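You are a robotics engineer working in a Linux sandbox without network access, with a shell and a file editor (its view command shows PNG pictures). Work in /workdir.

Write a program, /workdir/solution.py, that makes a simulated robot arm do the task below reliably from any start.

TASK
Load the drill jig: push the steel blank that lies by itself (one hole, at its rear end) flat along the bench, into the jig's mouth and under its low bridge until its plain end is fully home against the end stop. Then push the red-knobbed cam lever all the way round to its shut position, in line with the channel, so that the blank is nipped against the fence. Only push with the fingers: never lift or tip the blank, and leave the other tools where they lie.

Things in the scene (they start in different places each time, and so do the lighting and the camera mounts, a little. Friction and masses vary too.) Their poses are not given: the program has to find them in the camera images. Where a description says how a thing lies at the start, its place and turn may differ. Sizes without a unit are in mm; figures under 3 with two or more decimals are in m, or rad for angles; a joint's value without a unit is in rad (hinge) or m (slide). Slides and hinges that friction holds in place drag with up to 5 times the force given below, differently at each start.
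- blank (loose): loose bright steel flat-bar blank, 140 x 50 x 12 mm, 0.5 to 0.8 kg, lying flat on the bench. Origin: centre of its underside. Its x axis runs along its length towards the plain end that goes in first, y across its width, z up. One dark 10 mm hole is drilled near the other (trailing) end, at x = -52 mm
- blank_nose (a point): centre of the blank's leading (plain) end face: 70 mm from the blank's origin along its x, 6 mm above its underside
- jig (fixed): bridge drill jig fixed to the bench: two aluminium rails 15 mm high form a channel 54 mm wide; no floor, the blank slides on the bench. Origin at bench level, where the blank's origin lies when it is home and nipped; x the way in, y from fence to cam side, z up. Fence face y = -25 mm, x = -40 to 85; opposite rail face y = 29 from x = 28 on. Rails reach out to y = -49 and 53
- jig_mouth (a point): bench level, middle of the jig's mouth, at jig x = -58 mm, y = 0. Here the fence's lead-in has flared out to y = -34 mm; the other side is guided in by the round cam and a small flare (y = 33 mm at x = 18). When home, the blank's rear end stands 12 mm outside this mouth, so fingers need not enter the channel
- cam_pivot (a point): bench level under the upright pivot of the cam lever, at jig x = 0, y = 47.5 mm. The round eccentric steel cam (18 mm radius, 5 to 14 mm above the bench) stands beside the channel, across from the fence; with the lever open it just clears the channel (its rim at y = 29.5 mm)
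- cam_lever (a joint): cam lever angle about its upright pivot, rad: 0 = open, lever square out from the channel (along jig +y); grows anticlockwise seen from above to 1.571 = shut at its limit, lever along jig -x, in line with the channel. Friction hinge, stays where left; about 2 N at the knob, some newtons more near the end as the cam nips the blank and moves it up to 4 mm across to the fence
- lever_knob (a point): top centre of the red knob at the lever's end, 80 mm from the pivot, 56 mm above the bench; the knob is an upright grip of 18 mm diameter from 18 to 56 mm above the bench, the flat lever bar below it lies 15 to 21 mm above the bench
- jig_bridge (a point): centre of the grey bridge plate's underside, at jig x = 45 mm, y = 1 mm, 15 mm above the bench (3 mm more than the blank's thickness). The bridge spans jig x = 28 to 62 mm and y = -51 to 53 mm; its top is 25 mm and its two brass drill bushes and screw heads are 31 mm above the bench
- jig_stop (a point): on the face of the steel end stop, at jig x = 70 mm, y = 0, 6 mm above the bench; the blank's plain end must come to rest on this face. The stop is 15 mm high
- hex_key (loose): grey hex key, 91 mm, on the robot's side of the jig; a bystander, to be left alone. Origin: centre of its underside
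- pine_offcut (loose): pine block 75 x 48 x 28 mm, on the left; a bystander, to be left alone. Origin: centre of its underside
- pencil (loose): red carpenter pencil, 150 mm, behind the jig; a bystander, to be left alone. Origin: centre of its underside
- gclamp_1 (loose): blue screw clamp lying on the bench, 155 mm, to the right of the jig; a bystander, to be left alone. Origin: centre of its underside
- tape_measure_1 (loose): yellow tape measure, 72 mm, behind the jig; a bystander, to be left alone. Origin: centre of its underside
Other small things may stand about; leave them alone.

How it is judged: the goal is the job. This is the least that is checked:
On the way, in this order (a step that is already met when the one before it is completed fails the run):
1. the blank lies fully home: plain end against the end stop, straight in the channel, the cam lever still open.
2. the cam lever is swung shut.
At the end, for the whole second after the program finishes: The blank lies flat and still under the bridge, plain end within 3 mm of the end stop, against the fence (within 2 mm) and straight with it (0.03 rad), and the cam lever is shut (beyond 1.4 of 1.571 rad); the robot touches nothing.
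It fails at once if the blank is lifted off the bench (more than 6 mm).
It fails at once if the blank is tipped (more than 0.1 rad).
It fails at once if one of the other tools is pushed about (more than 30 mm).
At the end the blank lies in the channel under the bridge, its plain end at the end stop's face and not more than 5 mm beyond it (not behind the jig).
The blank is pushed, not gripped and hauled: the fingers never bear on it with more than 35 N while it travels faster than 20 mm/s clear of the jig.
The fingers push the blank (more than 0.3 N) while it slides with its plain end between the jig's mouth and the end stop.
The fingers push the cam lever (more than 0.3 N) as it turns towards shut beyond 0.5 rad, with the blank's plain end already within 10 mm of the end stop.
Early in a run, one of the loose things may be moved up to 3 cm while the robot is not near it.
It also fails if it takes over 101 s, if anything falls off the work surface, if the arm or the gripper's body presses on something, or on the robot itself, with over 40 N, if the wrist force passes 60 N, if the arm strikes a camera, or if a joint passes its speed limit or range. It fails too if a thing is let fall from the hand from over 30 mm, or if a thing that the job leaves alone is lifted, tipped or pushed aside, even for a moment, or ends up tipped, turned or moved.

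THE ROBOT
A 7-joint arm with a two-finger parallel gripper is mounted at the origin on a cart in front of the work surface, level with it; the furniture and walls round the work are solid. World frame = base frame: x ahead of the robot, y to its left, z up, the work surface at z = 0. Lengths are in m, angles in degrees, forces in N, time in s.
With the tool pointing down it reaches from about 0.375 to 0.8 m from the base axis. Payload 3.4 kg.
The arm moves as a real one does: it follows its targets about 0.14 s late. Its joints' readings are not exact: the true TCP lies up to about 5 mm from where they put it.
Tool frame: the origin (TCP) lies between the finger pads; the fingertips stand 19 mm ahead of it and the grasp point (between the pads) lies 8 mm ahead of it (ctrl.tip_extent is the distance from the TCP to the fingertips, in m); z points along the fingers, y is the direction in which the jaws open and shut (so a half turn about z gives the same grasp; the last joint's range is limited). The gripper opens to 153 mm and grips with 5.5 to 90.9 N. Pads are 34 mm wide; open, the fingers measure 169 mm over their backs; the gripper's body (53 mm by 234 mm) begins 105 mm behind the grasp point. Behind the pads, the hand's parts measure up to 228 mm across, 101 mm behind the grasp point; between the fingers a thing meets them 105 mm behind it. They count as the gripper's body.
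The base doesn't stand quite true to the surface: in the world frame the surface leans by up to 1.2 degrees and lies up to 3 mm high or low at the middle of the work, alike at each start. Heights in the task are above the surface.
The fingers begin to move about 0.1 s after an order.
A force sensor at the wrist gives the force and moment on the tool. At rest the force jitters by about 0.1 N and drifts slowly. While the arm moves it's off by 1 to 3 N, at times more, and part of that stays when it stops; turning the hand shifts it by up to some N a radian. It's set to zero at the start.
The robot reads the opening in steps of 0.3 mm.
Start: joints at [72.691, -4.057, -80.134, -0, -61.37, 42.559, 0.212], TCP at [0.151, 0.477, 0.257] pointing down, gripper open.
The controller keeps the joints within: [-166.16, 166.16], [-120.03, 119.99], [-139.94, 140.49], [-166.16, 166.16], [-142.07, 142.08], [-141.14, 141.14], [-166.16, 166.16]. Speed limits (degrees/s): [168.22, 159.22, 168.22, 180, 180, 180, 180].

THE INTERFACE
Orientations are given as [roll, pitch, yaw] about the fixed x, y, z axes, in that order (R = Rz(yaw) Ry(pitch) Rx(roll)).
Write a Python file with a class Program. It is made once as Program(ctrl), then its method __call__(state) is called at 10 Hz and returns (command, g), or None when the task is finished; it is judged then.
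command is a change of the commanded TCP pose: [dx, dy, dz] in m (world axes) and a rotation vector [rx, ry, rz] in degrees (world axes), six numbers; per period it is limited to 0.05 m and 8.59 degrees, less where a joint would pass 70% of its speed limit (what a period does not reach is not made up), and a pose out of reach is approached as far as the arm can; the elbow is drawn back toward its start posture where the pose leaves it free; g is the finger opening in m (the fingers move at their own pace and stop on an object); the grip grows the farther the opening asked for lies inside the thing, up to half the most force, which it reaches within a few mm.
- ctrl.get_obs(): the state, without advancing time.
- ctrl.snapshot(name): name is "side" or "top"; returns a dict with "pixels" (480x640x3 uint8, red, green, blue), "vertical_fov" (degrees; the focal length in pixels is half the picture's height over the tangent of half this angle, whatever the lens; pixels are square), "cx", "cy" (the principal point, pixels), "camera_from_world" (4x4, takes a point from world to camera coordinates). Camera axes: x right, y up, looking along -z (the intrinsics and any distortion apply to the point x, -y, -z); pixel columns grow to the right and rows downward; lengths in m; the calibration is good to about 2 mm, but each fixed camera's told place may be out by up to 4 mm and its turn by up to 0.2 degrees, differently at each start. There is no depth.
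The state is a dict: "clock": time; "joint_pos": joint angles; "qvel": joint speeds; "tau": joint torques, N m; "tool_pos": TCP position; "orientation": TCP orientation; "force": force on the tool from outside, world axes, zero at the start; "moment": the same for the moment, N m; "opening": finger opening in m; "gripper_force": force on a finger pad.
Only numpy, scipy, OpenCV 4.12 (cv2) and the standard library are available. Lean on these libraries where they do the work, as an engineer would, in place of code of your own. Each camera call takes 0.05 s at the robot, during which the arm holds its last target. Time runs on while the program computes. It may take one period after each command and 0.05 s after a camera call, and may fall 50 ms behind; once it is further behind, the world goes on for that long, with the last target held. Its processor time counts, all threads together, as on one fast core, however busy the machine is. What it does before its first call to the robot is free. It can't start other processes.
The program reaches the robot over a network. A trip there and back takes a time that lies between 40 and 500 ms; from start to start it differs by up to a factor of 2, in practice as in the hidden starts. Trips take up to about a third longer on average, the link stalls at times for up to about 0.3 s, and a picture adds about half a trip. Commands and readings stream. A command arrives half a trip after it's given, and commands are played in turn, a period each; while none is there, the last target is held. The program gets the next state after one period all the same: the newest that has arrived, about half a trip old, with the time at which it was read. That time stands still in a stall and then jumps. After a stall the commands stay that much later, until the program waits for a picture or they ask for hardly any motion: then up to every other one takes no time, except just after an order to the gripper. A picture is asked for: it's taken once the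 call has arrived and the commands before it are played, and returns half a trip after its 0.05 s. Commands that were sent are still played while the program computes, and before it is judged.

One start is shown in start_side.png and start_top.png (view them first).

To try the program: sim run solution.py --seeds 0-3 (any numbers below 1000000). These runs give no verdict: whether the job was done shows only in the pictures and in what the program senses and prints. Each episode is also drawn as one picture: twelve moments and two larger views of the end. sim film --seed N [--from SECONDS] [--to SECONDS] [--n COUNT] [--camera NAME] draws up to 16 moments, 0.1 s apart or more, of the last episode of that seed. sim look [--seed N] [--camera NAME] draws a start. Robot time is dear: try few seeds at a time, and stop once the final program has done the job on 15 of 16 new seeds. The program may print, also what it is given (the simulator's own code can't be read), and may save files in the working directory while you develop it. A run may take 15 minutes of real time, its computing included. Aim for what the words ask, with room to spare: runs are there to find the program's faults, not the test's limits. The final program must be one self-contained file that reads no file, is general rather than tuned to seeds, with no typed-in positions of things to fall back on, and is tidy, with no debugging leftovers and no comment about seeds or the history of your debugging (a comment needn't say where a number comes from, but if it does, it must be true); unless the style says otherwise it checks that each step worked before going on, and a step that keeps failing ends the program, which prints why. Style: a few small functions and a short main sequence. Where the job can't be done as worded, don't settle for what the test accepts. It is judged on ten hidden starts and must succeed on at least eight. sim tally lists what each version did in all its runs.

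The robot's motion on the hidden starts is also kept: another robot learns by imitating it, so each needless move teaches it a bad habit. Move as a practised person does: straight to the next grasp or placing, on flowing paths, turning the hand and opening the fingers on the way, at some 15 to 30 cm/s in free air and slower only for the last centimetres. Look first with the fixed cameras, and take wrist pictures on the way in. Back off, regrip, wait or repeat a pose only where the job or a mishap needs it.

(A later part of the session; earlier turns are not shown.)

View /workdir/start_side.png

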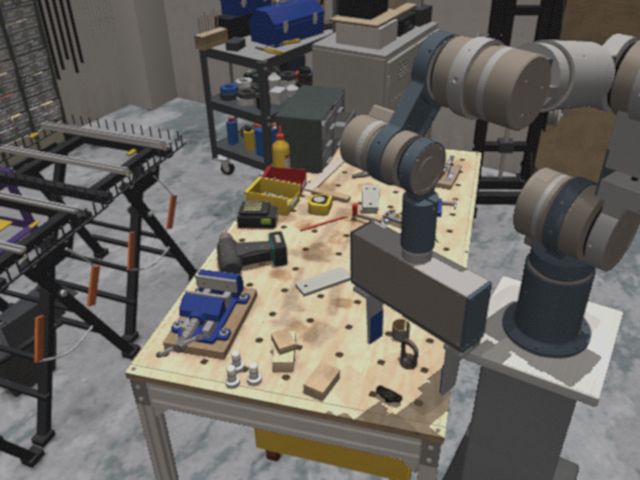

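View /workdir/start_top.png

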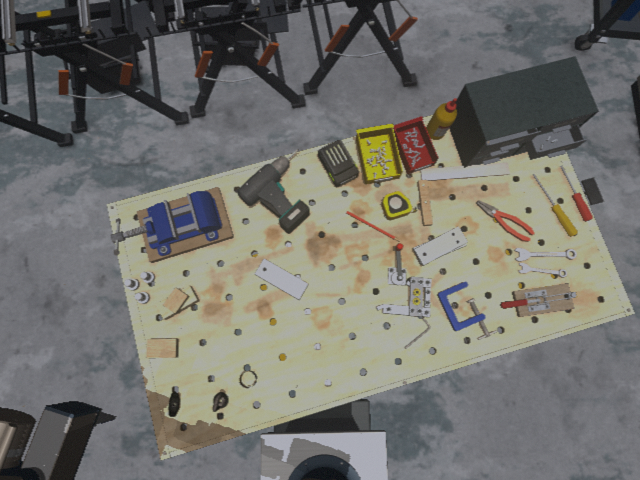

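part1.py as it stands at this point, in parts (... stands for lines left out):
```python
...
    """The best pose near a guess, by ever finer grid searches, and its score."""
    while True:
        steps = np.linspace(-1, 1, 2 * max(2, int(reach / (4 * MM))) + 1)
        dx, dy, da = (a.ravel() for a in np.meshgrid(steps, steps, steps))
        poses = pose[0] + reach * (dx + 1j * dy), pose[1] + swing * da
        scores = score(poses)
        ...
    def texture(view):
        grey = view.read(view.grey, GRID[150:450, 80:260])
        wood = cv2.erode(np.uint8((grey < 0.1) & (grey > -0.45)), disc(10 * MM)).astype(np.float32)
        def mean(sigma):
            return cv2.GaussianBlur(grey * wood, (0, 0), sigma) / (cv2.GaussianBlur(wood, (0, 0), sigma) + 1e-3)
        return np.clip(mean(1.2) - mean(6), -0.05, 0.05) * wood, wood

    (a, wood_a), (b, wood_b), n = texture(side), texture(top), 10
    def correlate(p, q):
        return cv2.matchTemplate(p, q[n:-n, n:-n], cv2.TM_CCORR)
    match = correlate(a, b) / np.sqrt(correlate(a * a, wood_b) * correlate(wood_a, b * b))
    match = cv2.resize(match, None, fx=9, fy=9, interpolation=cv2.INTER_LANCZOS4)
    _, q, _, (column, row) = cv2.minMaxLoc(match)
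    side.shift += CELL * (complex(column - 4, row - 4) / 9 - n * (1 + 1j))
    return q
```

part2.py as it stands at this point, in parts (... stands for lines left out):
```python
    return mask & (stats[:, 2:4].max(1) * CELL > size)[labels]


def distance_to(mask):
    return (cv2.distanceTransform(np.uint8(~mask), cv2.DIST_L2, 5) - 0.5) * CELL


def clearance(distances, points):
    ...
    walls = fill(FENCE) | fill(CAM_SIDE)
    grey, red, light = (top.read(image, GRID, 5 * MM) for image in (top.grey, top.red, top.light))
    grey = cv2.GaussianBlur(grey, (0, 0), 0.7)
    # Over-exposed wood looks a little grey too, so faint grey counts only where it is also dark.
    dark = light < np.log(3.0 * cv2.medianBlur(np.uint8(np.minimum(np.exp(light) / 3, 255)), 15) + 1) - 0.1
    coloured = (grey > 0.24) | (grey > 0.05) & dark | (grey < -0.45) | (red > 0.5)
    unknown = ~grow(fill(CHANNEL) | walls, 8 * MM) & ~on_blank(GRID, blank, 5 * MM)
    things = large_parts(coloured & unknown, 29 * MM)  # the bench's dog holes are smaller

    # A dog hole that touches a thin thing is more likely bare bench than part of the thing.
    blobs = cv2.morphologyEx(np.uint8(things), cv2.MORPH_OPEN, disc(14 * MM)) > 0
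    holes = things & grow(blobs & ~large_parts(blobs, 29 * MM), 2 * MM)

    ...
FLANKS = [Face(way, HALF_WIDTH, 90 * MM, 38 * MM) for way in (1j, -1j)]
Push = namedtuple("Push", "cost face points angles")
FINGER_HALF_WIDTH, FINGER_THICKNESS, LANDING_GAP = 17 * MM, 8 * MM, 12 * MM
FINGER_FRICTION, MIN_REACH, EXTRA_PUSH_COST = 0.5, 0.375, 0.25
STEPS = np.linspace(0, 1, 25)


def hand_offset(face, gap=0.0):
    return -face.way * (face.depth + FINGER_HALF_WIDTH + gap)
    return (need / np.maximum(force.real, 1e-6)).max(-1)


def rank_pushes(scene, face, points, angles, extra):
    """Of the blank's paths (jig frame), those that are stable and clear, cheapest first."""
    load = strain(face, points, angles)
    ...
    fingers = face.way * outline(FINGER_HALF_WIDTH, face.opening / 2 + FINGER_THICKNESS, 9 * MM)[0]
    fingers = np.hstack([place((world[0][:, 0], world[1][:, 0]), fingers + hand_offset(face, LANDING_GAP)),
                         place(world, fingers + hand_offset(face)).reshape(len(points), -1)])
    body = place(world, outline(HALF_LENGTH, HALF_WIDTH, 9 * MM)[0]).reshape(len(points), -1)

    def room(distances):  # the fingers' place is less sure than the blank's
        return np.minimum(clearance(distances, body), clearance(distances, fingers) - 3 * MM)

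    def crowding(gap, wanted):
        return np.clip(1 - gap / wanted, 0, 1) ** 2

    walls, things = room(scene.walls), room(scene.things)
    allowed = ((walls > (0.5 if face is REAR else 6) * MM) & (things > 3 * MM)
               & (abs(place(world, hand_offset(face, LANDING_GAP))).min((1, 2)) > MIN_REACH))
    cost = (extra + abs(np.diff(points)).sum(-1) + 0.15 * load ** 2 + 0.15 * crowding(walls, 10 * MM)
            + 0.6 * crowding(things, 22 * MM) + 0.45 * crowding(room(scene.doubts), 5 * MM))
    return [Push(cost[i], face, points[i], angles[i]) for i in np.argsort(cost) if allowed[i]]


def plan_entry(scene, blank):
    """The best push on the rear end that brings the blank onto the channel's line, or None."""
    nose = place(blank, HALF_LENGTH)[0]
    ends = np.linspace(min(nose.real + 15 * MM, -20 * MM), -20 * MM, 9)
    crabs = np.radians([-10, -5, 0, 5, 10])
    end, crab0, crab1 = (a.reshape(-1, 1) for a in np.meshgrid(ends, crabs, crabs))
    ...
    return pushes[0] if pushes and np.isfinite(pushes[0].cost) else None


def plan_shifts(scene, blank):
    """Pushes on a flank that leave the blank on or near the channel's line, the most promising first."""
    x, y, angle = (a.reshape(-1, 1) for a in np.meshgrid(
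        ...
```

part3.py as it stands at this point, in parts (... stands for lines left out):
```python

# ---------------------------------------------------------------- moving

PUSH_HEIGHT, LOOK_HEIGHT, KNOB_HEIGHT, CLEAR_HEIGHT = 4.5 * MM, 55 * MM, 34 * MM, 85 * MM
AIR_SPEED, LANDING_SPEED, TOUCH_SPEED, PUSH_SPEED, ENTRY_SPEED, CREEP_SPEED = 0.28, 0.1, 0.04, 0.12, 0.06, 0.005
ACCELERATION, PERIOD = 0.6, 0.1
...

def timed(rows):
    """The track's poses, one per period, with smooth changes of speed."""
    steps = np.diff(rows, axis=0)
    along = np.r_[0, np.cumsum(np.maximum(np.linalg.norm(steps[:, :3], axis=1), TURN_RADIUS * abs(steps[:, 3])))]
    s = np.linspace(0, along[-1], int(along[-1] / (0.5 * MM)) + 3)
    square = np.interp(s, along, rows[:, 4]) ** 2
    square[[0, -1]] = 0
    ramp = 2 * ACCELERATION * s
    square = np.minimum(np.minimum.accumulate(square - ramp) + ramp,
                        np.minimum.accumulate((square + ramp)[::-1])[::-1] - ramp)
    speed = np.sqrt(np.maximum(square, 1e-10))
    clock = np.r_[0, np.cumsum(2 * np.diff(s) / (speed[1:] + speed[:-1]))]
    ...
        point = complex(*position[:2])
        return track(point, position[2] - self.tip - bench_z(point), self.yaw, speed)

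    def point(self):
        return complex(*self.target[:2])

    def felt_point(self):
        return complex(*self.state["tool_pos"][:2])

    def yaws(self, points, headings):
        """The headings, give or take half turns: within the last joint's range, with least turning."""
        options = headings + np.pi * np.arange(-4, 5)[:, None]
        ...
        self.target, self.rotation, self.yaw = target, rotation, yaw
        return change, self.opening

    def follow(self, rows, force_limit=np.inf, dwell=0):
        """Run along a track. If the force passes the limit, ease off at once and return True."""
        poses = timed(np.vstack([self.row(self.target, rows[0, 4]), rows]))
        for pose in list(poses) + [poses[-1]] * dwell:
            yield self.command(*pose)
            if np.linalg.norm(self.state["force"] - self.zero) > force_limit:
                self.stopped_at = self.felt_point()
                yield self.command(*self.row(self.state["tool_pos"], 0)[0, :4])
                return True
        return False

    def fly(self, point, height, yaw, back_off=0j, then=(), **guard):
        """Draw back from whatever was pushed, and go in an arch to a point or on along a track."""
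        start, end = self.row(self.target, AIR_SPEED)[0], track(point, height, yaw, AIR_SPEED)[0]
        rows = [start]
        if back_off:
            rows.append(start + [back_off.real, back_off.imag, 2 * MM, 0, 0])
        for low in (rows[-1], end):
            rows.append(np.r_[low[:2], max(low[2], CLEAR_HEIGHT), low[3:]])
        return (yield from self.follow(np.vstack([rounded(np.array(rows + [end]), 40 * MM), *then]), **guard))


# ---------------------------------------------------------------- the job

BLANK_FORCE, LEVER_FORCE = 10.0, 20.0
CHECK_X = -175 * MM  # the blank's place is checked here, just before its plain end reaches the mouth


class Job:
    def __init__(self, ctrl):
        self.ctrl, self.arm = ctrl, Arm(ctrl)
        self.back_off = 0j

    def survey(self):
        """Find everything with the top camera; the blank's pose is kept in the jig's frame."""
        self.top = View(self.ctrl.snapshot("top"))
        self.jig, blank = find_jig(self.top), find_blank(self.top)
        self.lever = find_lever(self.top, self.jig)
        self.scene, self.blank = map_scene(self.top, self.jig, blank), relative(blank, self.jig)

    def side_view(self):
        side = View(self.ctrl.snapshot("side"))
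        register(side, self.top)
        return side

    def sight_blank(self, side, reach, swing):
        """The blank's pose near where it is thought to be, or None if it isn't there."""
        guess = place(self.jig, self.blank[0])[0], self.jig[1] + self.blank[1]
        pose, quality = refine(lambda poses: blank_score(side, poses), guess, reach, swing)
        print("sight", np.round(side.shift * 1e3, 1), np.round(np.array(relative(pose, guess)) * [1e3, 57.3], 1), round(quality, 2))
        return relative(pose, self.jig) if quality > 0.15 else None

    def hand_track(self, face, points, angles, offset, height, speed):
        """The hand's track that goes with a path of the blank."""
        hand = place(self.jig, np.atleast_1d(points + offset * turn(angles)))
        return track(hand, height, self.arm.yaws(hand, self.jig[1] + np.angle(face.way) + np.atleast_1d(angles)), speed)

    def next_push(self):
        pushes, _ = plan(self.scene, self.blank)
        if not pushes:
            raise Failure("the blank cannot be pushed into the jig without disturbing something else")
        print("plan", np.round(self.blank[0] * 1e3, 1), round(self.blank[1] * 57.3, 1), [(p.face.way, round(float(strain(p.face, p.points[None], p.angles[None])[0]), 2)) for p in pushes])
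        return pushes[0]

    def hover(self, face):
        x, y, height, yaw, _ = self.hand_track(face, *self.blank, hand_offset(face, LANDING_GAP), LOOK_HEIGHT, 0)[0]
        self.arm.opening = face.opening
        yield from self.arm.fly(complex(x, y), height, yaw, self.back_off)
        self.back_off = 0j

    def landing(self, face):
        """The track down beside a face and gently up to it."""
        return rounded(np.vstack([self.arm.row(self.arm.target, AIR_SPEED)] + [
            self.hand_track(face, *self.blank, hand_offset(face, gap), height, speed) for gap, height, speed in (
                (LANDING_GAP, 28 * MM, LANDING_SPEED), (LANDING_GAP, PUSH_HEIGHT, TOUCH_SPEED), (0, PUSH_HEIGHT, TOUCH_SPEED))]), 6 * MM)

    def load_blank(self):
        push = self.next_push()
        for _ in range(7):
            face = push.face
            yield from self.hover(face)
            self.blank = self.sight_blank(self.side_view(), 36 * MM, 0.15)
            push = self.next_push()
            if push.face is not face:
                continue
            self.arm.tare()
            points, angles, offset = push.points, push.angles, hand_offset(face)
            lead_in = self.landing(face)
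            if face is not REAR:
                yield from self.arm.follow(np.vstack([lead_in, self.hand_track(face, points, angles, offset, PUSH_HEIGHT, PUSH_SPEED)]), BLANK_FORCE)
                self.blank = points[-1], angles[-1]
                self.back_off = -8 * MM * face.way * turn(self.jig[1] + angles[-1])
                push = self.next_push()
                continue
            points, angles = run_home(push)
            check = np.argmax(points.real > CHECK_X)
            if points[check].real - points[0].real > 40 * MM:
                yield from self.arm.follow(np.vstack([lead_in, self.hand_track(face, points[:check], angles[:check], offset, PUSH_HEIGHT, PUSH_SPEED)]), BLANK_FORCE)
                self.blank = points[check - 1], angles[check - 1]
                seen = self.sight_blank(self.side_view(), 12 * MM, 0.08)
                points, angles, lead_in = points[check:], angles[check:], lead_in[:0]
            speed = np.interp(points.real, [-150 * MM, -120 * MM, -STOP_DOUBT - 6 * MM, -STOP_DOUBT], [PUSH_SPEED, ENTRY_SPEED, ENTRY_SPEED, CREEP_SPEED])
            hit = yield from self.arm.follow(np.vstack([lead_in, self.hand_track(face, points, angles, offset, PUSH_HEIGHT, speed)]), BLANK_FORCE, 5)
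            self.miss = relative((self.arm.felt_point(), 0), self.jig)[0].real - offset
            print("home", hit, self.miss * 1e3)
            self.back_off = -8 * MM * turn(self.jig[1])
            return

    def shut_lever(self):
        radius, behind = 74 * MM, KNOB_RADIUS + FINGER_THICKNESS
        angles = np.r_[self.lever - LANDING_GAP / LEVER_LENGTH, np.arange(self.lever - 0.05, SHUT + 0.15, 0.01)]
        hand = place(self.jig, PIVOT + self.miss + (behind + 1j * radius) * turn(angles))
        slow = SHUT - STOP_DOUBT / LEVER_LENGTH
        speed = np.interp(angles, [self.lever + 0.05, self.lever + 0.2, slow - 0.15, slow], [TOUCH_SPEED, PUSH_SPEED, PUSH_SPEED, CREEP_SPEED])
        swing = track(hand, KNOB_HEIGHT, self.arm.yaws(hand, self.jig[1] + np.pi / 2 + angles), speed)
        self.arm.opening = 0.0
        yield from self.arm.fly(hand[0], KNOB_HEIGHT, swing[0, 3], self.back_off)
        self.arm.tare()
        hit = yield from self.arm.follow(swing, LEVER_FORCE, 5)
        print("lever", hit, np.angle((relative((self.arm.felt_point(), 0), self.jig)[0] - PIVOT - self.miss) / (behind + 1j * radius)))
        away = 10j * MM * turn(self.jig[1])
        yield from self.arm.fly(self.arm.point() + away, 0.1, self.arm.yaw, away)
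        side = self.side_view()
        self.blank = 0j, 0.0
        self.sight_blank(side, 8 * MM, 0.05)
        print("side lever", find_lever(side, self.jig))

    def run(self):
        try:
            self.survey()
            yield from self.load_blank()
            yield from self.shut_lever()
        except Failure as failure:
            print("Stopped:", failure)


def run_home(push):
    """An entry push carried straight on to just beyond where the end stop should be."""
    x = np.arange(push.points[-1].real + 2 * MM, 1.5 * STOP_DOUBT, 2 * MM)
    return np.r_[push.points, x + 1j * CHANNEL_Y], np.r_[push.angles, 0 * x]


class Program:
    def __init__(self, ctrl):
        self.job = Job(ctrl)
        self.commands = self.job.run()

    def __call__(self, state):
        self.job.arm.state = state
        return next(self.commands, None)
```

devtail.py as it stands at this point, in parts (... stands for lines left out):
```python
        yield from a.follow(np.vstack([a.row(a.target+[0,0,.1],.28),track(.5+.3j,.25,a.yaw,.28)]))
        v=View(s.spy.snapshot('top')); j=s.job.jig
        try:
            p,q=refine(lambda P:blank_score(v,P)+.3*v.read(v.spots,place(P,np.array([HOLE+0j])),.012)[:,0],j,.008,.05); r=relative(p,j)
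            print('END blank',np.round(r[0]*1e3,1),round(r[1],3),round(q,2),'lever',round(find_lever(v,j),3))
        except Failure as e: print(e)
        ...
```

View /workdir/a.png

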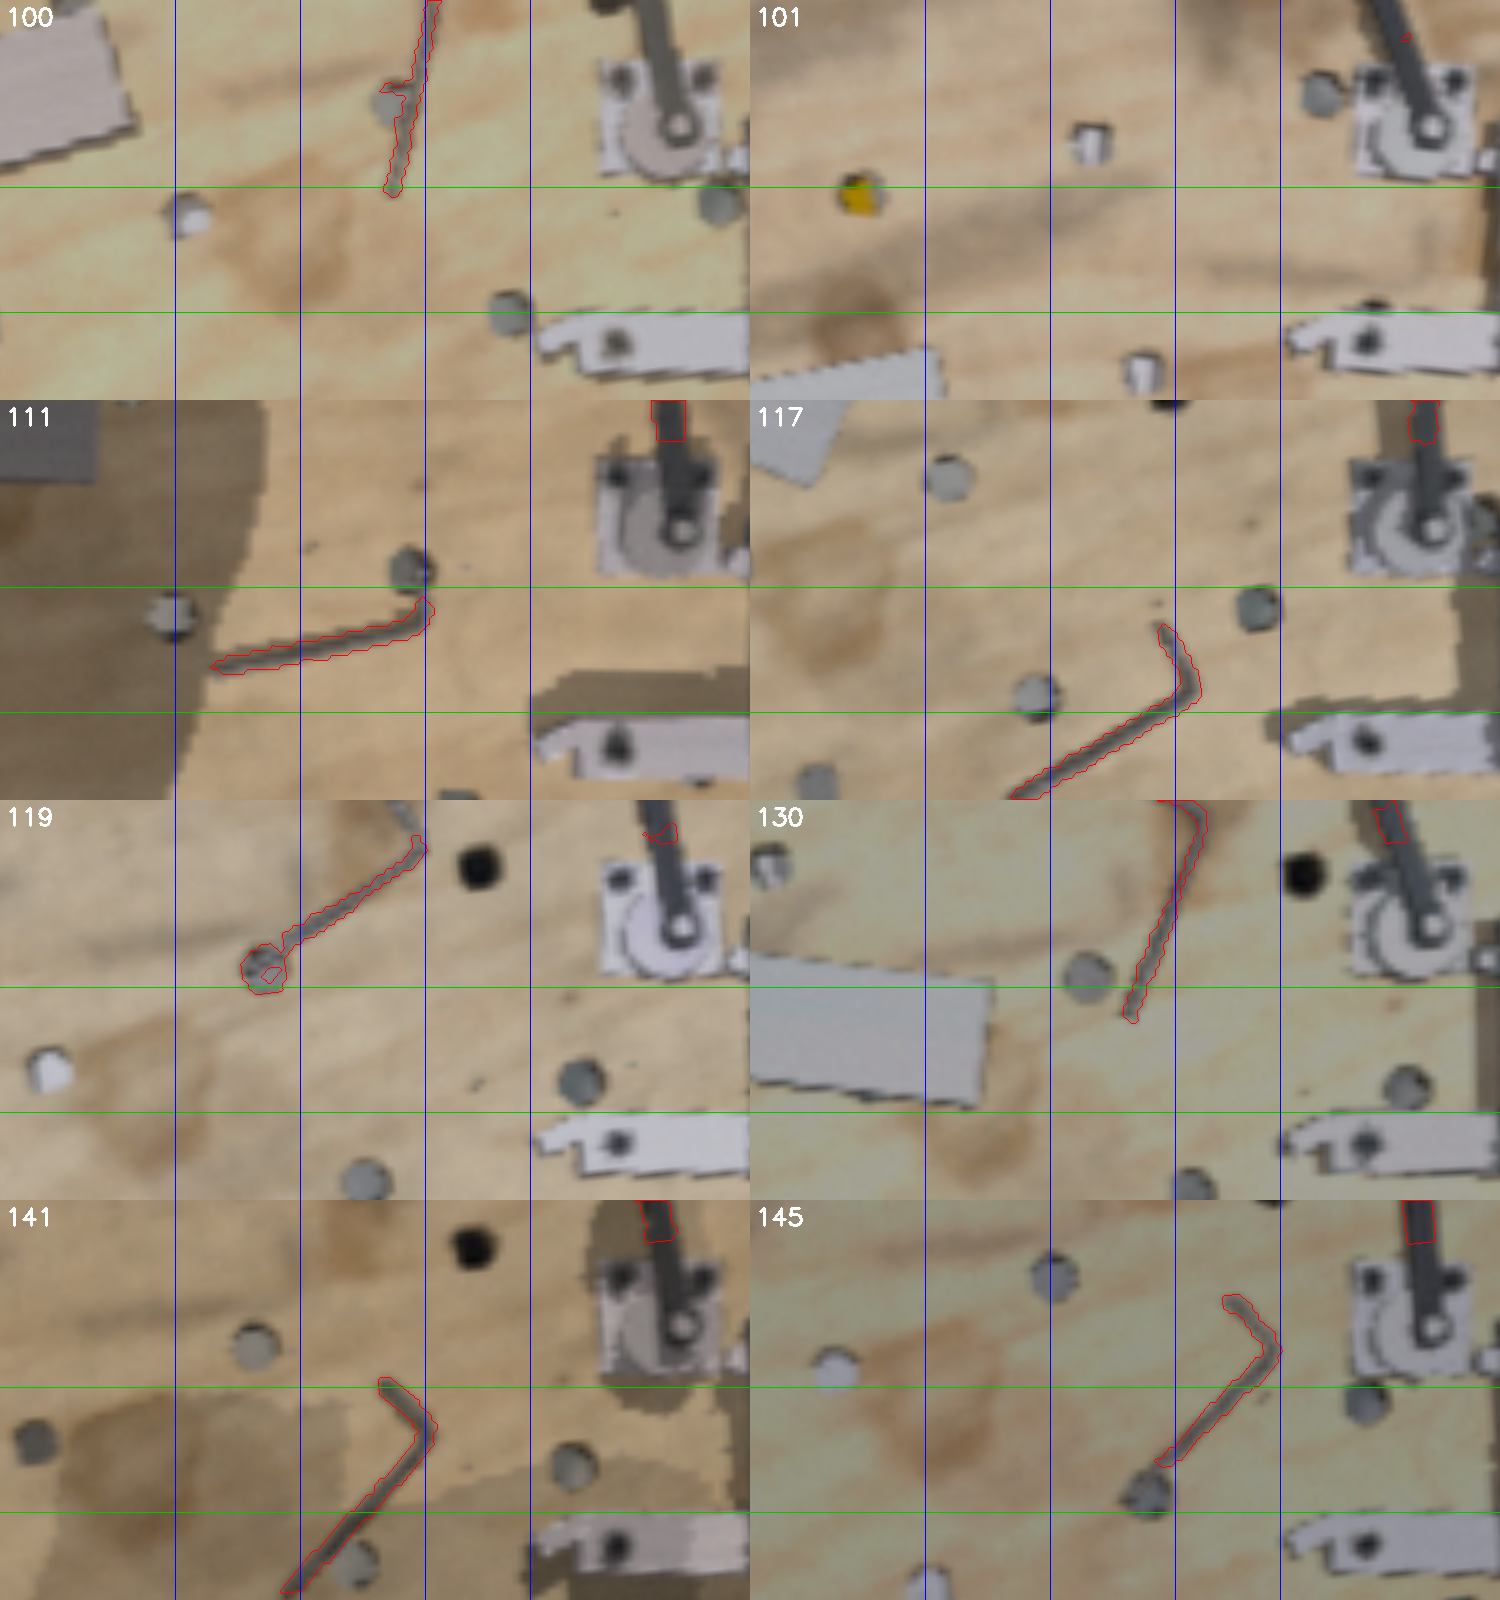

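```bash
cd /workdir; python3 - <<'E'
s=open('part1.py').read()
s=s.replace("np.meshgrid(steps, steps, steps))","np.meshgrid(steps, steps, np.linspace(-1, 1, 5)))")
s=s.replace("""    _, q, _, (column, row) = cv2.minMaxLoc(match)
""","""    _, quality, _, (column, row) = cv2.minMaxLoc(match)
    if quality < 0.25:
        raise Failure("the two cameras' pictures of the bench do not match")
""").replace("    return q\n","")
s=s.replace("""    (a, wood_a), (b, wood_b), n = texture(side), texture(top), 10
    def correlate(p, q):
        return cv2.matchTemplate(p, q[n:-n, n:-n], cv2.TM_CCORR)
""","""    def correlate(p, q):
        return cv2.matchTemplate(p, q[n:-n, n:-n], cv2.TM_CCORR)

    (a, wood_a), (b, wood_b), n = texture(side), texture(top), 15
""")
s=s.replace("""        def mean(sigma):
            return cv2.GaussianBlur(grey * wood, (0, 0), sigma) / (cv2.GaussianBlur(wood, (0, 0), sigma) + 1e-3)
        return np.clip(mean(1.2) - mean(6), -0.05, 0.05) * wood, wood
""","""        fine, coarse = (cv2.GaussianBlur(grey * wood, (0, 0), sigma)
                        / (cv2.GaussianBlur(wood, (0, 0), sigma) + 1e-3) for sigma in (1.2, 6))
        return np.clip(fine - coarse, -0.05, 0.05) * wood, wood
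""")
open('part1.py','w').write(s)

s=open('part2.py').read()
s=s.replace("""    return (cv2.distanceTransform(np.uint8(~mask), cv2.DIST_L2, 5) - 0.5) * CELL
""","""    \"\"\"Distance of each cell from a mask, negative inside it.\"\"\"
    outside, inside = (cv2.distanceTransform(np.uint8(m), cv2.DIST_L2, 5) for m in (~mask, mask))
    return CELL * np.where(mask, 0.5 - inside, outside - 0.5)
""")
a=s.index("    # Over-exposed");b=s.index("    unknown =")
s=s[:a]+"""    # Over-exposed wood looks a little grey too, so faint grey counts only where it is also dark.
    dark = light < surroundings(light) - 0.1
    faint = grey > np.minimum(surroundings(grey), 0) + 0.06
    coloured = (grey > 0.24) | faint & dark | (grey < -0.45) | (red > 0.5)
"""+s[b:]
s=s.replace("cv2.morphologyEx(np.uint8(things), cv2.MORPH_OPEN, disc(14 * MM))","cv2.morphologyEx(np.uint8(things | (grey > 0.13)), cv2.MORPH_OPEN, disc(14 * MM))")
s=s.replace('''def distance_to''','''def surroundings(image):
    """The median over some 30 mm around each cell."""
    low, step = image.min(), np.ptp(image) / 255
    return low + step * cv2.medianBlur(np.uint8((image - low) / step + 0.5), 15)


def distance_to''')
a=s.index("    def room(");b=s.index("def plan_entry")
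s=s[:a]+'''    def room(distances):  # the fingers' place is less sure than the blank's
        return np.minimum(clearance(distances, body), clearance(distances, fingers) - 3 * MM)

    def clear(distances, margin):  # a blank that starts inside the margin just may not come nearer
        start = clearance(distances, body[:1, :len(BLANK_RIM)])
        return room(distances) > np.minimum(margin, start - 0.5 * MM)

    allowed = (clear(scene.walls, (0.5 if face is REAR else 6) * MM) & clear(scene.things, 2 * MM)
               & (abs(place(world, hand_offset(face, LANDING_GAP))).min((1, 2)) > MIN_REACH) & np.isfinite(extra))
    cost = (extra + abs(np.diff(points)).sum(-1) + 0.15 * load ** 2 + 0.1 * crowding(room(scene.walls), 10 * MM)
            + 0.6 * crowding(room(scene.things), 22 * MM) + 0.45 * crowding(room(scene.doubts), 5 * MM))
    return [Push(cost[i], face, points[i], angles[i]) for i in np.argsort(cost) if allowed[i]]


'''+s[b:]
s=s.replace("place(world, outline(HALF_LENGTH, HALF_WIDTH, 9 * MM)[0])","place(world, BLANK_RIM)")
s=s.replace("STEPS = np.linspace(0, 1, 25)\n","STEPS = np.linspace(0, 1, 25)\nBLANK_RIM = outline(HALF_LENGTH, HALF_WIDTH, 9 * MM)[0]\n")
s=s.replace("0.5, 0.375, 0.25","0.5, 0.345, 0.25")
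s=s.replace('''def rank_pushes''','''def crowding(gap, wanted):
    return np.clip(1 - gap / wanted, 0, 1) ** 2


def rank_pushes''')
s=s.replace("np.linspace(min(nose.real + 15 * MM, -20 * MM), -20 * MM, 9)","np.linspace(nose.real + 15 * MM, max(nose.real + 30 * MM, -20 * MM), 9)")
a=s.index("    run_in =");b=s.index("def plan_shifts")
s=s[:a]+'''    run_in = (points[:, -1:].real * (1 - s) + 1j * CHANNEL_Y)[..., None] + BLANK_RIM
    gap = clearance(scene.things, place(scene.jig, run_in).reshape(len(points), -1))
    askew = ((abs(path.imag - CHANNEL_Y) + HALF_LENGTH * abs(angles)) * (path.real > MOUTH_X)).max(-1)
    extra = -points[:, -1].real + 25 * askew + np.where(gap > 0, 0.6 * crowding(gap, 10 * MM), np.inf)
    return next(iter(rank_pushes(scene, REAR, points, angles, extra)), None)


'''+s[b:]
a=s.index("def plan(")
s=s[:a]+'''def plan(scene, blank, at_hand=None, helpers=(plan_shifts, plan_retreats)):
    """The cheapest chain of pushes that takes the blank (jig frame) into the jig, and its cost.

    Going round to any face but the one at hand costs extra.
    """
    def price(push):
        return push.cost + EXTRA_PUSH_COST * (push.face is not at_hand)

    entry = plan_entry(scene, blank)
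    best = ([entry], price(entry)) if entry else ([], np.inf)
    for depth, helper in enumerate(helpers):
        if best[1] < abs(blank[0]) + (depth + (2.5 if at_hand in (None, REAR) else 1.5)) * EXTRA_PUSH_COST:
            break
        for push in helper(scene, blank):
            rest, cost = plan(scene, (push.points[-1], push.angles[-1]), None, helpers[:depth])
            if price(push) + cost < best[1]:
                best = [push] + rest, price(push) + cost
    return best


def run_home(push):
    """An entry push carried straight on to beyond where the end stop should be."""
    x = np.arange(push.points[-1].real + 2 * MM, OVERRUN, 2 * MM)
    return np.r_[push.points, x + 1j * CHANNEL_Y], np.r_[push.angles, 0 * x]
'''
open('part2.py','w').write(s)

s=open('part3.py').read()
a=s.index("PUSH_HEIGHT, LOOK");b=s.index("def track")
s=s[:a]+'''PUSH_HEIGHT, KNOB_HEIGHT, LOOK_HEIGHT, CLEAR_HEIGHT = 4.5 * MM, 34 * MM, 55 * MM, 80 * MM
AIR_SPEED, PUSH_SPEED, ENTRY_SPEED, TOUCH_SPEED, CREEP_SPEED = 0.28, 0.12, 0.06, 0.04, 0.01
ACCELERATION, PERIOD = 0.6, 0.1
TURN_RADIUS = 0.21  # turning the hand by 1 rad takes as long as flying it this far


'''+s[b:]
a=s.index("    steps = np.diff(rows");b=s.index("    square[[0, -1]]")
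s=s[:a]+'''    steps = np.diff(rows, axis=0)
    travel = np.linalg.norm(steps[:, :3], axis=1) + 1e-9
    effort = np.maximum(travel, TURN_RADIUS * abs(steps[:, 3]))
    along = np.r_[0, np.cumsum(effort)]
    s = np.linspace(0, along[-1], int(along[-1] / (0.5 * MM)) + 3)
    stretch = (effort / travel)[np.clip(np.searchsorted(along, s) - 1, 0, None)]
    square = np.minimum(np.interp(s, along, rows[:, 4]) * stretch, AIR_SPEED) ** 2
'''+s[b:]
a=s.index("    def follow(")
s=s[:a]+'''    def follow(self, rows, force_limit=np.inf, dwell=0):
        """Run along a track. If the force passes the limit, ease off at once and return where."""
        poses = timed(np.vstack([self.row(self.target, rows[0, 4]), rows]))
        for pose in list(poses) + [poses[-1]] * dwell:
            yield self.command(*pose)
            if np.linalg.norm(self.state["force"] - self.zero) > force_limit:
                x, y, height, yaw, _ = self.row(self.state["tool_pos"], 0)[0]
                yield self.command(x, y, height, yaw)
                return complex(x, y)
        return None

    def arch(self, end, back_off):
        """The track that draws back from whatever was pushed and goes over everything to a place."""
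        rows = [self.row(self.target, AIR_SPEED)[0]]
        if back_off:
            rows.append(rows[0] + [back_off.real, back_off.imag, 2 * MM, 0, 0])
        rows += [np.r_[low[:2], max(low[2], CLEAR_HEIGHT), low[3], AIR_SPEED] for low in (rows[-1], end)]
        return rounded(np.array(rows + [end]), 40 * MM)


# ---------------------------------------------------------------- the job

BLANK_FORCE, LEVER_FORCE = 10.0, 22.0  # forces that mean a hard stop, N
CREEP, OVERRUN = 6 * MM, 16 * MM  # a hard stop is felt for from this far before to this far beyond its place
CHECK_X = -180 * MM  # the blank is looked at here, shortly before its plain end reaches the mouth
BACK_OFF = 8 * MM


class Job:
    """What is known of the scene, and the steps of the job. self.blank is in the jig's frame."""

    def __init__(self, ctrl):
        self.ctrl, self.arm = ctrl, Arm(ctrl)
        self.park = self.arm.row(self.arm.target, AIR_SPEED)[0]
        self.back_off = 0j

    def run(self):
        try:
            self.survey()
            yield from self.load_blank()
            yield from self.shut_lever()
            print("The blank is home and the lever is shut.")
        except Failure as failure:
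            print("Stopped:", failure)
            if self.back_off:
                yield from self.withdraw()

    def survey(self):
        self.top = View(self.ctrl.snapshot("top"))
        self.jig, blank = find_jig(self.top), find_blank(self.top)
        self.lever = find_lever(self.top, self.jig)
        self.scene, self.blank = map_scene(self.top, self.jig, blank), relative(blank, self.jig)

    def side_view(self):
        side = View(self.ctrl.snapshot("side"))
        register(side, self.top)
        return side

    def sight_blank(self, reach, least):
        """The blank's pose near where it is thought to be, or None. The arm hides it from above."""
        side = self.side_view()
        guess = place(self.jig, self.blank[0])[0], self.jig[1] + self.blank[1]
        pose, quality = refine(lambda poses: blank_score(side, poses), guess, reach, 0.15)
        free = pose  #DEV
        if abs(pose[1] - guess[1]) < 0.05:  # the angle was known better than this view can tell
            pose, quality = refine(lambda poses: blank_score(side, poses), (pose[0], guess[1]), 4 * MM, 0)
        print("sight", np.round(np.array(relative(free, guess)) * [1e3, 57.3], 1), np.round(relative(pose, guess)[0] * 1e3, 1), round(quality, 2))  #DEV
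        return relative(pose, self.jig) if quality > least else None

    def next_push(self, at_hand=None):
        pushes, _ = plan(self.scene, self.blank, at_hand)
        if not pushes:
            raise Failure("something lies in the blank's way into the jig, and it must be left where it lies")
        print("plan", np.round(self.blank[0] * 1e3, 1), round(self.blank[1] * 57.3, 1), [(p.face.way, round(float(strain(p.face, p.points[None], p.angles[None])[0]), 2)) for p in pushes])  #DEV
        return pushes[0]

    def hand_track(self, face, points, angles, offset, height, speed):
        """The hand's track that goes with a path of the blank."""
        hand = place(self.jig, np.atleast_1d(points + offset * turn(angles)))
        yaws = self.arm.yaws(hand, self.jig[1] + np.angle(face.way) + np.atleast_1d(angles))
        return track(hand, height, yaws, speed)

    def fly(self, end):
        yield from self.arm.follow(self.arm.arch(end, self.back_off))
        self.back_off = 0j

    def withdraw(self):
        point = complex(*self.arm.target[:2]) + self.back_off
        yield from self.fly(track(point, CLEAR_HEIGHT, self.arm.yaw, AIR_SPEED)[0])

    def landing(self, face):
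        """The track down beside a face and gently up to it."""
        self.arm.tare()
        marks = (LANDING_GAP, 28 * MM, PUSH_SPEED), (LANDING_GAP, PUSH_HEIGHT, TOUCH_SPEED), (0, PUSH_HEIGHT, TOUCH_SPEED)
        return rounded(np.vstack([self.arm.row(self.arm.target, AIR_SPEED)] + [
            self.hand_track(face, *self.blank, hand_offset(face, gap), height, speed)
            for gap, height, speed in marks]), 6 * MM)

    def slide(self, face, lead_in, points, angles, speed, aside=0.0, dwell=1):
        """Push the blank along a path and note where it has got to; True if it met a hard stop."""
        rows = self.hand_track(face, points, angles, hand_offset(face) + aside, PUSH_HEIGHT, speed)
        stop = yield from self.arm.follow(np.vstack([*lead_in, rows]), BLANK_FORCE, dwell)
        self.blank = points[-1], angles[-1]
        if stop is not None:
            hand = rows[:, 0] + 1j * rows[:, 1]
            i = np.argmin(abs(hand - stop))
            self.blank = points[i] + (stop - hand[i]) * turn(-self.jig[1]), angles[i]
        self.back_off = -BACK_OFF * face.way * turn(self.jig[1] + self.blank[1])
        return stop is not None

    def push_home(self, push):
        """Steer the blank to the mouth, check it there, and push on until the end stop is felt."""
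        points, angles = run_home(push)
        lead_in, aside = [self.landing(REAR)], 0.0
        check = np.argmax(points.real > CHECK_X)
        if points[check].real - points[0].real > 40 * MM:
            if (yield from self.slide(REAR, lead_in, points[:check], angles[:check], PUSH_SPEED)):
                return False
            seen = self.sight_blank(16 * MM, 0.15)
            if seen is None:
                return False
            drift, twist = relative(seen, self.blank)
            if abs(drift.imag) > 8 * MM or abs(twist) > 0.07:
                self.blank = seen
                return False
            points, angles, lead_in = points[check:], angles[check:], []
            aside = -1j * drift.imag * np.clip((points.real - CHECK_X) / (60 * MM), 0, 1)
        speed = np.interp(points.real, [-160 * MM, -130 * MM, -CREEP - 6 * MM, -CREEP],
                          [PUSH_SPEED, ENTRY_SPEED, ENTRY_SPEED, CREEP_SPEED])
        stopped = yield from self.slide(REAR, lead_in, points, angles, speed, aside, dwell=5)
        print("home", stopped, np.round(self.blank[0] * 1e3, 1))  #DEV
        return stopped and self.blank[0].real > -2 * CREEP

    def load_blank(self):
        face = self.next_push().face
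        for _ in range(7):
            self.arm.opening = face.opening
            yield from self.fly(self.hand_track(face, *self.blank, hand_offset(face, LANDING_GAP), LOOK_HEIGHT, AIR_SPEED)[0])
            self.blank = self.sight_blank(36 * MM, 0.25)
            if self.blank is None:
                yield from self.fly(self.park)
                self.survey()
            else:
                push = self.next_push(face)
                if push.face is not face:
                    face = push.face
                    continue
                if face is not REAR:
                    yield from self.slide(face, [self.landing(face)], push.points, push.angles, PUSH_SPEED, dwell=0)
                elif (yield from self.push_home(push)):
                    return
            face = self.next_push().face
        raise Failure("the blank would not go home")

    def shut_lever(self):
        """Swing the knob round with the back of the closed fingers until its limit is felt."""
        # Where the end stop was felt tells how far the arm and the camera disagree along the channel.
        pivot, reach = PIVOT + self.blank[0].real, KNOB_RADIUS + FINGER_THICKNESS + 1j * (LEVER_LENGTH - 6 * MM)
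        self.arm.opening = 1 * MM
        slow = SHUT - CREEP / LEVER_LENGTH
        for _ in range(3):
            angles = np.arange(self.lever - LANDING_GAP / LEVER_LENGTH, SHUT + OVERRUN / LEVER_LENGTH, 0.01)
            hand = place(self.jig, pivot + reach * turn(angles))
            speed = np.minimum(np.interp(angles, [self.lever + 0.05, self.lever + 0.2], [TOUCH_SPEED, PUSH_SPEED]),
                               np.interp(angles, [slow - 0.2, slow], [PUSH_SPEED, CREEP_SPEED]))
            swing = track(hand, KNOB_HEIGHT, self.arm.yaws(hand, self.jig[1] + np.pi / 2 + angles), speed)
            rows = np.vstack([self.arm.arch(swing[0], self.back_off), swing])
            stop = yield from self.arm.follow(rows, LEVER_FORCE, dwell=5)
            angle = angles[-1 if stop is None else np.argmin(abs(hand - stop))]
            self.back_off = BACK_OFF * turn(self.jig[1] + angle)
            yield from self.withdraw()
            self.lever = find_lever(self.side_view(), self.jig)
            print("lever", stop is not None, round(angle, 3), round(self.lever, 3))  #DEV
            if self.lever > SHUT - 0.1:
                return
        raise Failure("the lever would not shut")


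class Program:
    def __init__(self, ctrl):
        self.job = Job(ctrl)
        self.commands = self.job.run()

    def __call__(self, state):
        self.job.arm.state = state
        return next(self.commands, None)
'''
s=s.replace('''    def point(self):
        return complex(*self.target[:2])

    def felt_point(self):
        return complex(*self.state["tool_pos"][:2])

''','')
open('part3.py','w').write(s)
s=open('devtail.py').read()
a=s.index("            p,q=refine");b=s.index("        except")
s=s[:a]+"""            G=(MM*(np.arange(-6,6,.2)[:,None]+1j*np.arange(-6,6,.2))+HOLE).ravel(); w=v.read(cv2.GaussianBlur(v.spots,(0,0),.7),place(j,G).reshape(60,60),.012).ravel(); w=np.clip(w-.6*w.max(),0,None)
            print('END hole off',np.round(((G*w).sum()/w.sum()-HOLE)*1e3,1),'lever',round(find_lever(v,j),3))
"""+s[b:]
open('devtail.py','w').write(s)
E
cat > build.sh <<'E'
cat part1.py part2.py part3.py devtail.py > dev.py; cat part1.py part2.py part3.py | grep -v '#DEV' > solution.py
E
sh build.sh; python3 t3.py s
```

View /workdir/a.png

```text
0 ( -181.2,  -84.0,  -8.3) [(1j, 0.29, -111), (1, 0.0, -77)] 0.61 0.09 0.30
1 ( -321.0,   26.0, -26.6) [(1, 0.77, -75)] 0.59 0.08 0.09
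2 ( -376.7,  -25.6, -17.2) [(1, 0.72, -54)] 0.35 0.07 0.09
3 ( -422.6,   12.0,  33.4) [(1, 0.79, -61)] 0.38 0.07 0.02
4 ( -106.3,  -92.0,  -7.9) [(-1, 0.0, -100), (1j, 0.28, -100), (1, 0.0, -61)] 0.99 0.07 0.57
5 ( -417.3,   73.7, -25.3) [(1, 0.37, -139)] 0.84 0.07 0.36
6 ( -254.7,   41.1,  -7.6) [(1, 0.75, -57)] 0.34 0.08 0.03
7 ( -219.0,   48.4,  22.3) [((-0-1j), 0.62, -136), (1, 0.0, -96)] 0.63 0.07 0.19
100 ( -291.2,   52.8,  17.4) [] inf 0.07 1.24
101 ( -259.9,  -76.1,  10.8) [(1j, 0.38, -189), (1, 0.0, -155)] 0.65 0.07 0.28
102 ( -180.6,  -74.0,  12.4) [(1j, 0.45, -110), (1, 0.0, -76)] 0.62 0.08 0.20
103 ( -197.0,   67.5, -29.7) [(1, 0.99, -57)] 0.41 0.08 0.02
104 ( -315.6,  -32.0,  23.5) [(1, 0.51, -74)] 0.3 0.08 0.03
105 ( -261.3,  -37.6,  11.0) [(1, 0.44, -59)] 0.29 0.07 0.03
106 ( -284.6,   24.6,   9.0) [(1, 0.95, -65)] 0.4 0.07 0.02
107 ( -279.7,    0.1,   4.2) [(1, 0.4, -63)] 0.28 0.07 0.04
108 ( -293.5,   36.1,  32.2) [((-0-1j), 0.39, -199), (1, 0.31, -103)] 0.72 0.07 0.16
109 ( -385.3,  -63.8,  23.1) [(1, 0.32, -127)] 0.27 0.07 0.05
110 ( -365.7,   79.6,  27.3) [((-0-1j), 0.68, -271), (1, 0.0, -167)] 0.73 0.07 0.28
111 ( -301.8,   94.4,  -2.1) [] inf 0.07 1.55
112 ( -241.2, -102.1,   3.5) [(1j, 0.36, -159), (1, 0.0, -66)] 0.64 0.07 0.28
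113 ( -353.1,  134.9,  -3.4) [(1, 0.92, -51)] 0.43 0.07 0.02
114 ( -243.8,   58.4, -32.6) [(1, 0.64, -76)] 0.32 0.07 0.02
115 ( -154.4,  112.6, -21.2) [((-0-1j), 0.43, -108), (1, 0.0, -75)] 0.65 0.07 0.17
116 ( -226.9,   94.9,   1.3) [((-0-1j), 0.26, -144), (1, 0.0, -116)] 0.62 0.07 0.21
117 ( -300.1,  114.2, -23.0) [] inf 0.07 1.57
118 ( -204.0,   -1.8,  19.5) [((-0-1j), 0.68, -122), (1, 0.58, -53)] 0.76 0.08 0.15
119 ( -445.7,    6.4,  11.6) [(1, 0.51, -191)] 0.74 0.06 0.27
120 ( -245.9,  119.6, -38.1) [(1, 0.9, -58)] 0.39 0.08 0.02
121 ( -329.0,  113.3, -20.0) [(1, 0.65, -48)] 0.35 0.07 0.02
122 ( -326.4,  -38.8,  41.5) [(1, 0.96, -79)] 0.42 0.07 0.02
123 ( -182.7,   37.1,   2.2) [((-0-1j), 0.07, -112), (1, 0.0, -78)] 0.56 0.07 0.15
124 ( -212.7,   62.2,   5.4) [((-0-1j), 0.19, -142), (1, 0.0, -100)] 0.6 0.07 0.19
125 ( -340.3, -123.9,  40.5) [(1, 0.51, -83)] 0.31 0.07 0.03
126 ( -183.6,  111.6,   1.3) [((-0-1j), 0.05, -113), (1, 0.0, -78)] 0.61 0.07 0.16
127 ( -290.8,  181.1,  -4.4) [((-0-1j), 0.29, -208), (1, 0.0, -193)] 0.7 0.07 0.34
128 ( -150.9,   13.5,   6.6) [((-0-1j), 0.53, -80), (1, 0.0, -65)] 0.67 0.07 0.05
129 ( -304.2,  135.8, -29.9) [(1, 0.87, -72)] 0.38 0.06 0.02
130 ( -246.1,   10.3,  -7.2) [] inf 0.06 1.00
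131 ( -301.1,  -40.6,  23.3) [(1, 0.47, -70)] 0.29 0.06 0.03
132 ( -158.7,  -68.3,  -8.2) [(1j, 0.29, -88), (1, 0.0, -66)] 0.66 0.07 0.13
133 ( -437.3,  -43.6,  44.3) [(1, 0.74, -64)] 0.37 0.06 0.02
134 ( -269.1,   65.8,   2.7) [((-0-1j), 0.09, -199), (1, 0.0, -184)] 0.63 0.07 0.22
135 ( -216.3,  182.0, -19.5) [((-0-1j), 0.41, -170), (1, 0.0, -87)] 0.92 0.06 0.98
136 ( -369.8,  172.3,  -3.9) [(1, 0.96, -53)] 0.44 0.07 0.01
137 ( -290.5,   73.4,   3.3) [((-0-1j), 0.33, -208), (1, 0.0, -193)] 0.64 0.06 0.28
138 ( -200.4,   67.7, -33.9) [(1, 0.91, -60)] 0.39 0.07 0.02
139 ( -327.5,  101.1, -15.7) [(1, 0.84, -76)] 0.37 0.07 0.02
140 ( -296.6,  -93.8,  -8.6) [(1j, 0.25, -214), (1, 0.0, -199)] 0.66 0.07 0.28
141 ( -465.3,  -72.1,   9.6) [] inf 0.07 1.69
142 ( -296.5,  127.3, -32.7) [(1, 0.84, -70)] 0.37 0.07 0.04
143 ( -250.2,   82.6,  -7.1) [((-0-1j), 0.25, -180), (1, 0.0, -147)] 0.64 0.06 0.27
144 ( -275.1,   85.0, -16.1) [(1, 0.95, -63)] 0.4 0.07 0.02
145 ( -433.4,   73.7,  39.8) [] inf 0.06 0.87
146 ( -262.1,  -77.6,  23.6) [(1, 0.81, -60)] 0.36 0.07 0.02
147 ( -208.2,  168.3, -12.7) [((-0-1j), 0.45, -138), (1, 0.0, -97)] 0.7 0.07 0.22
```

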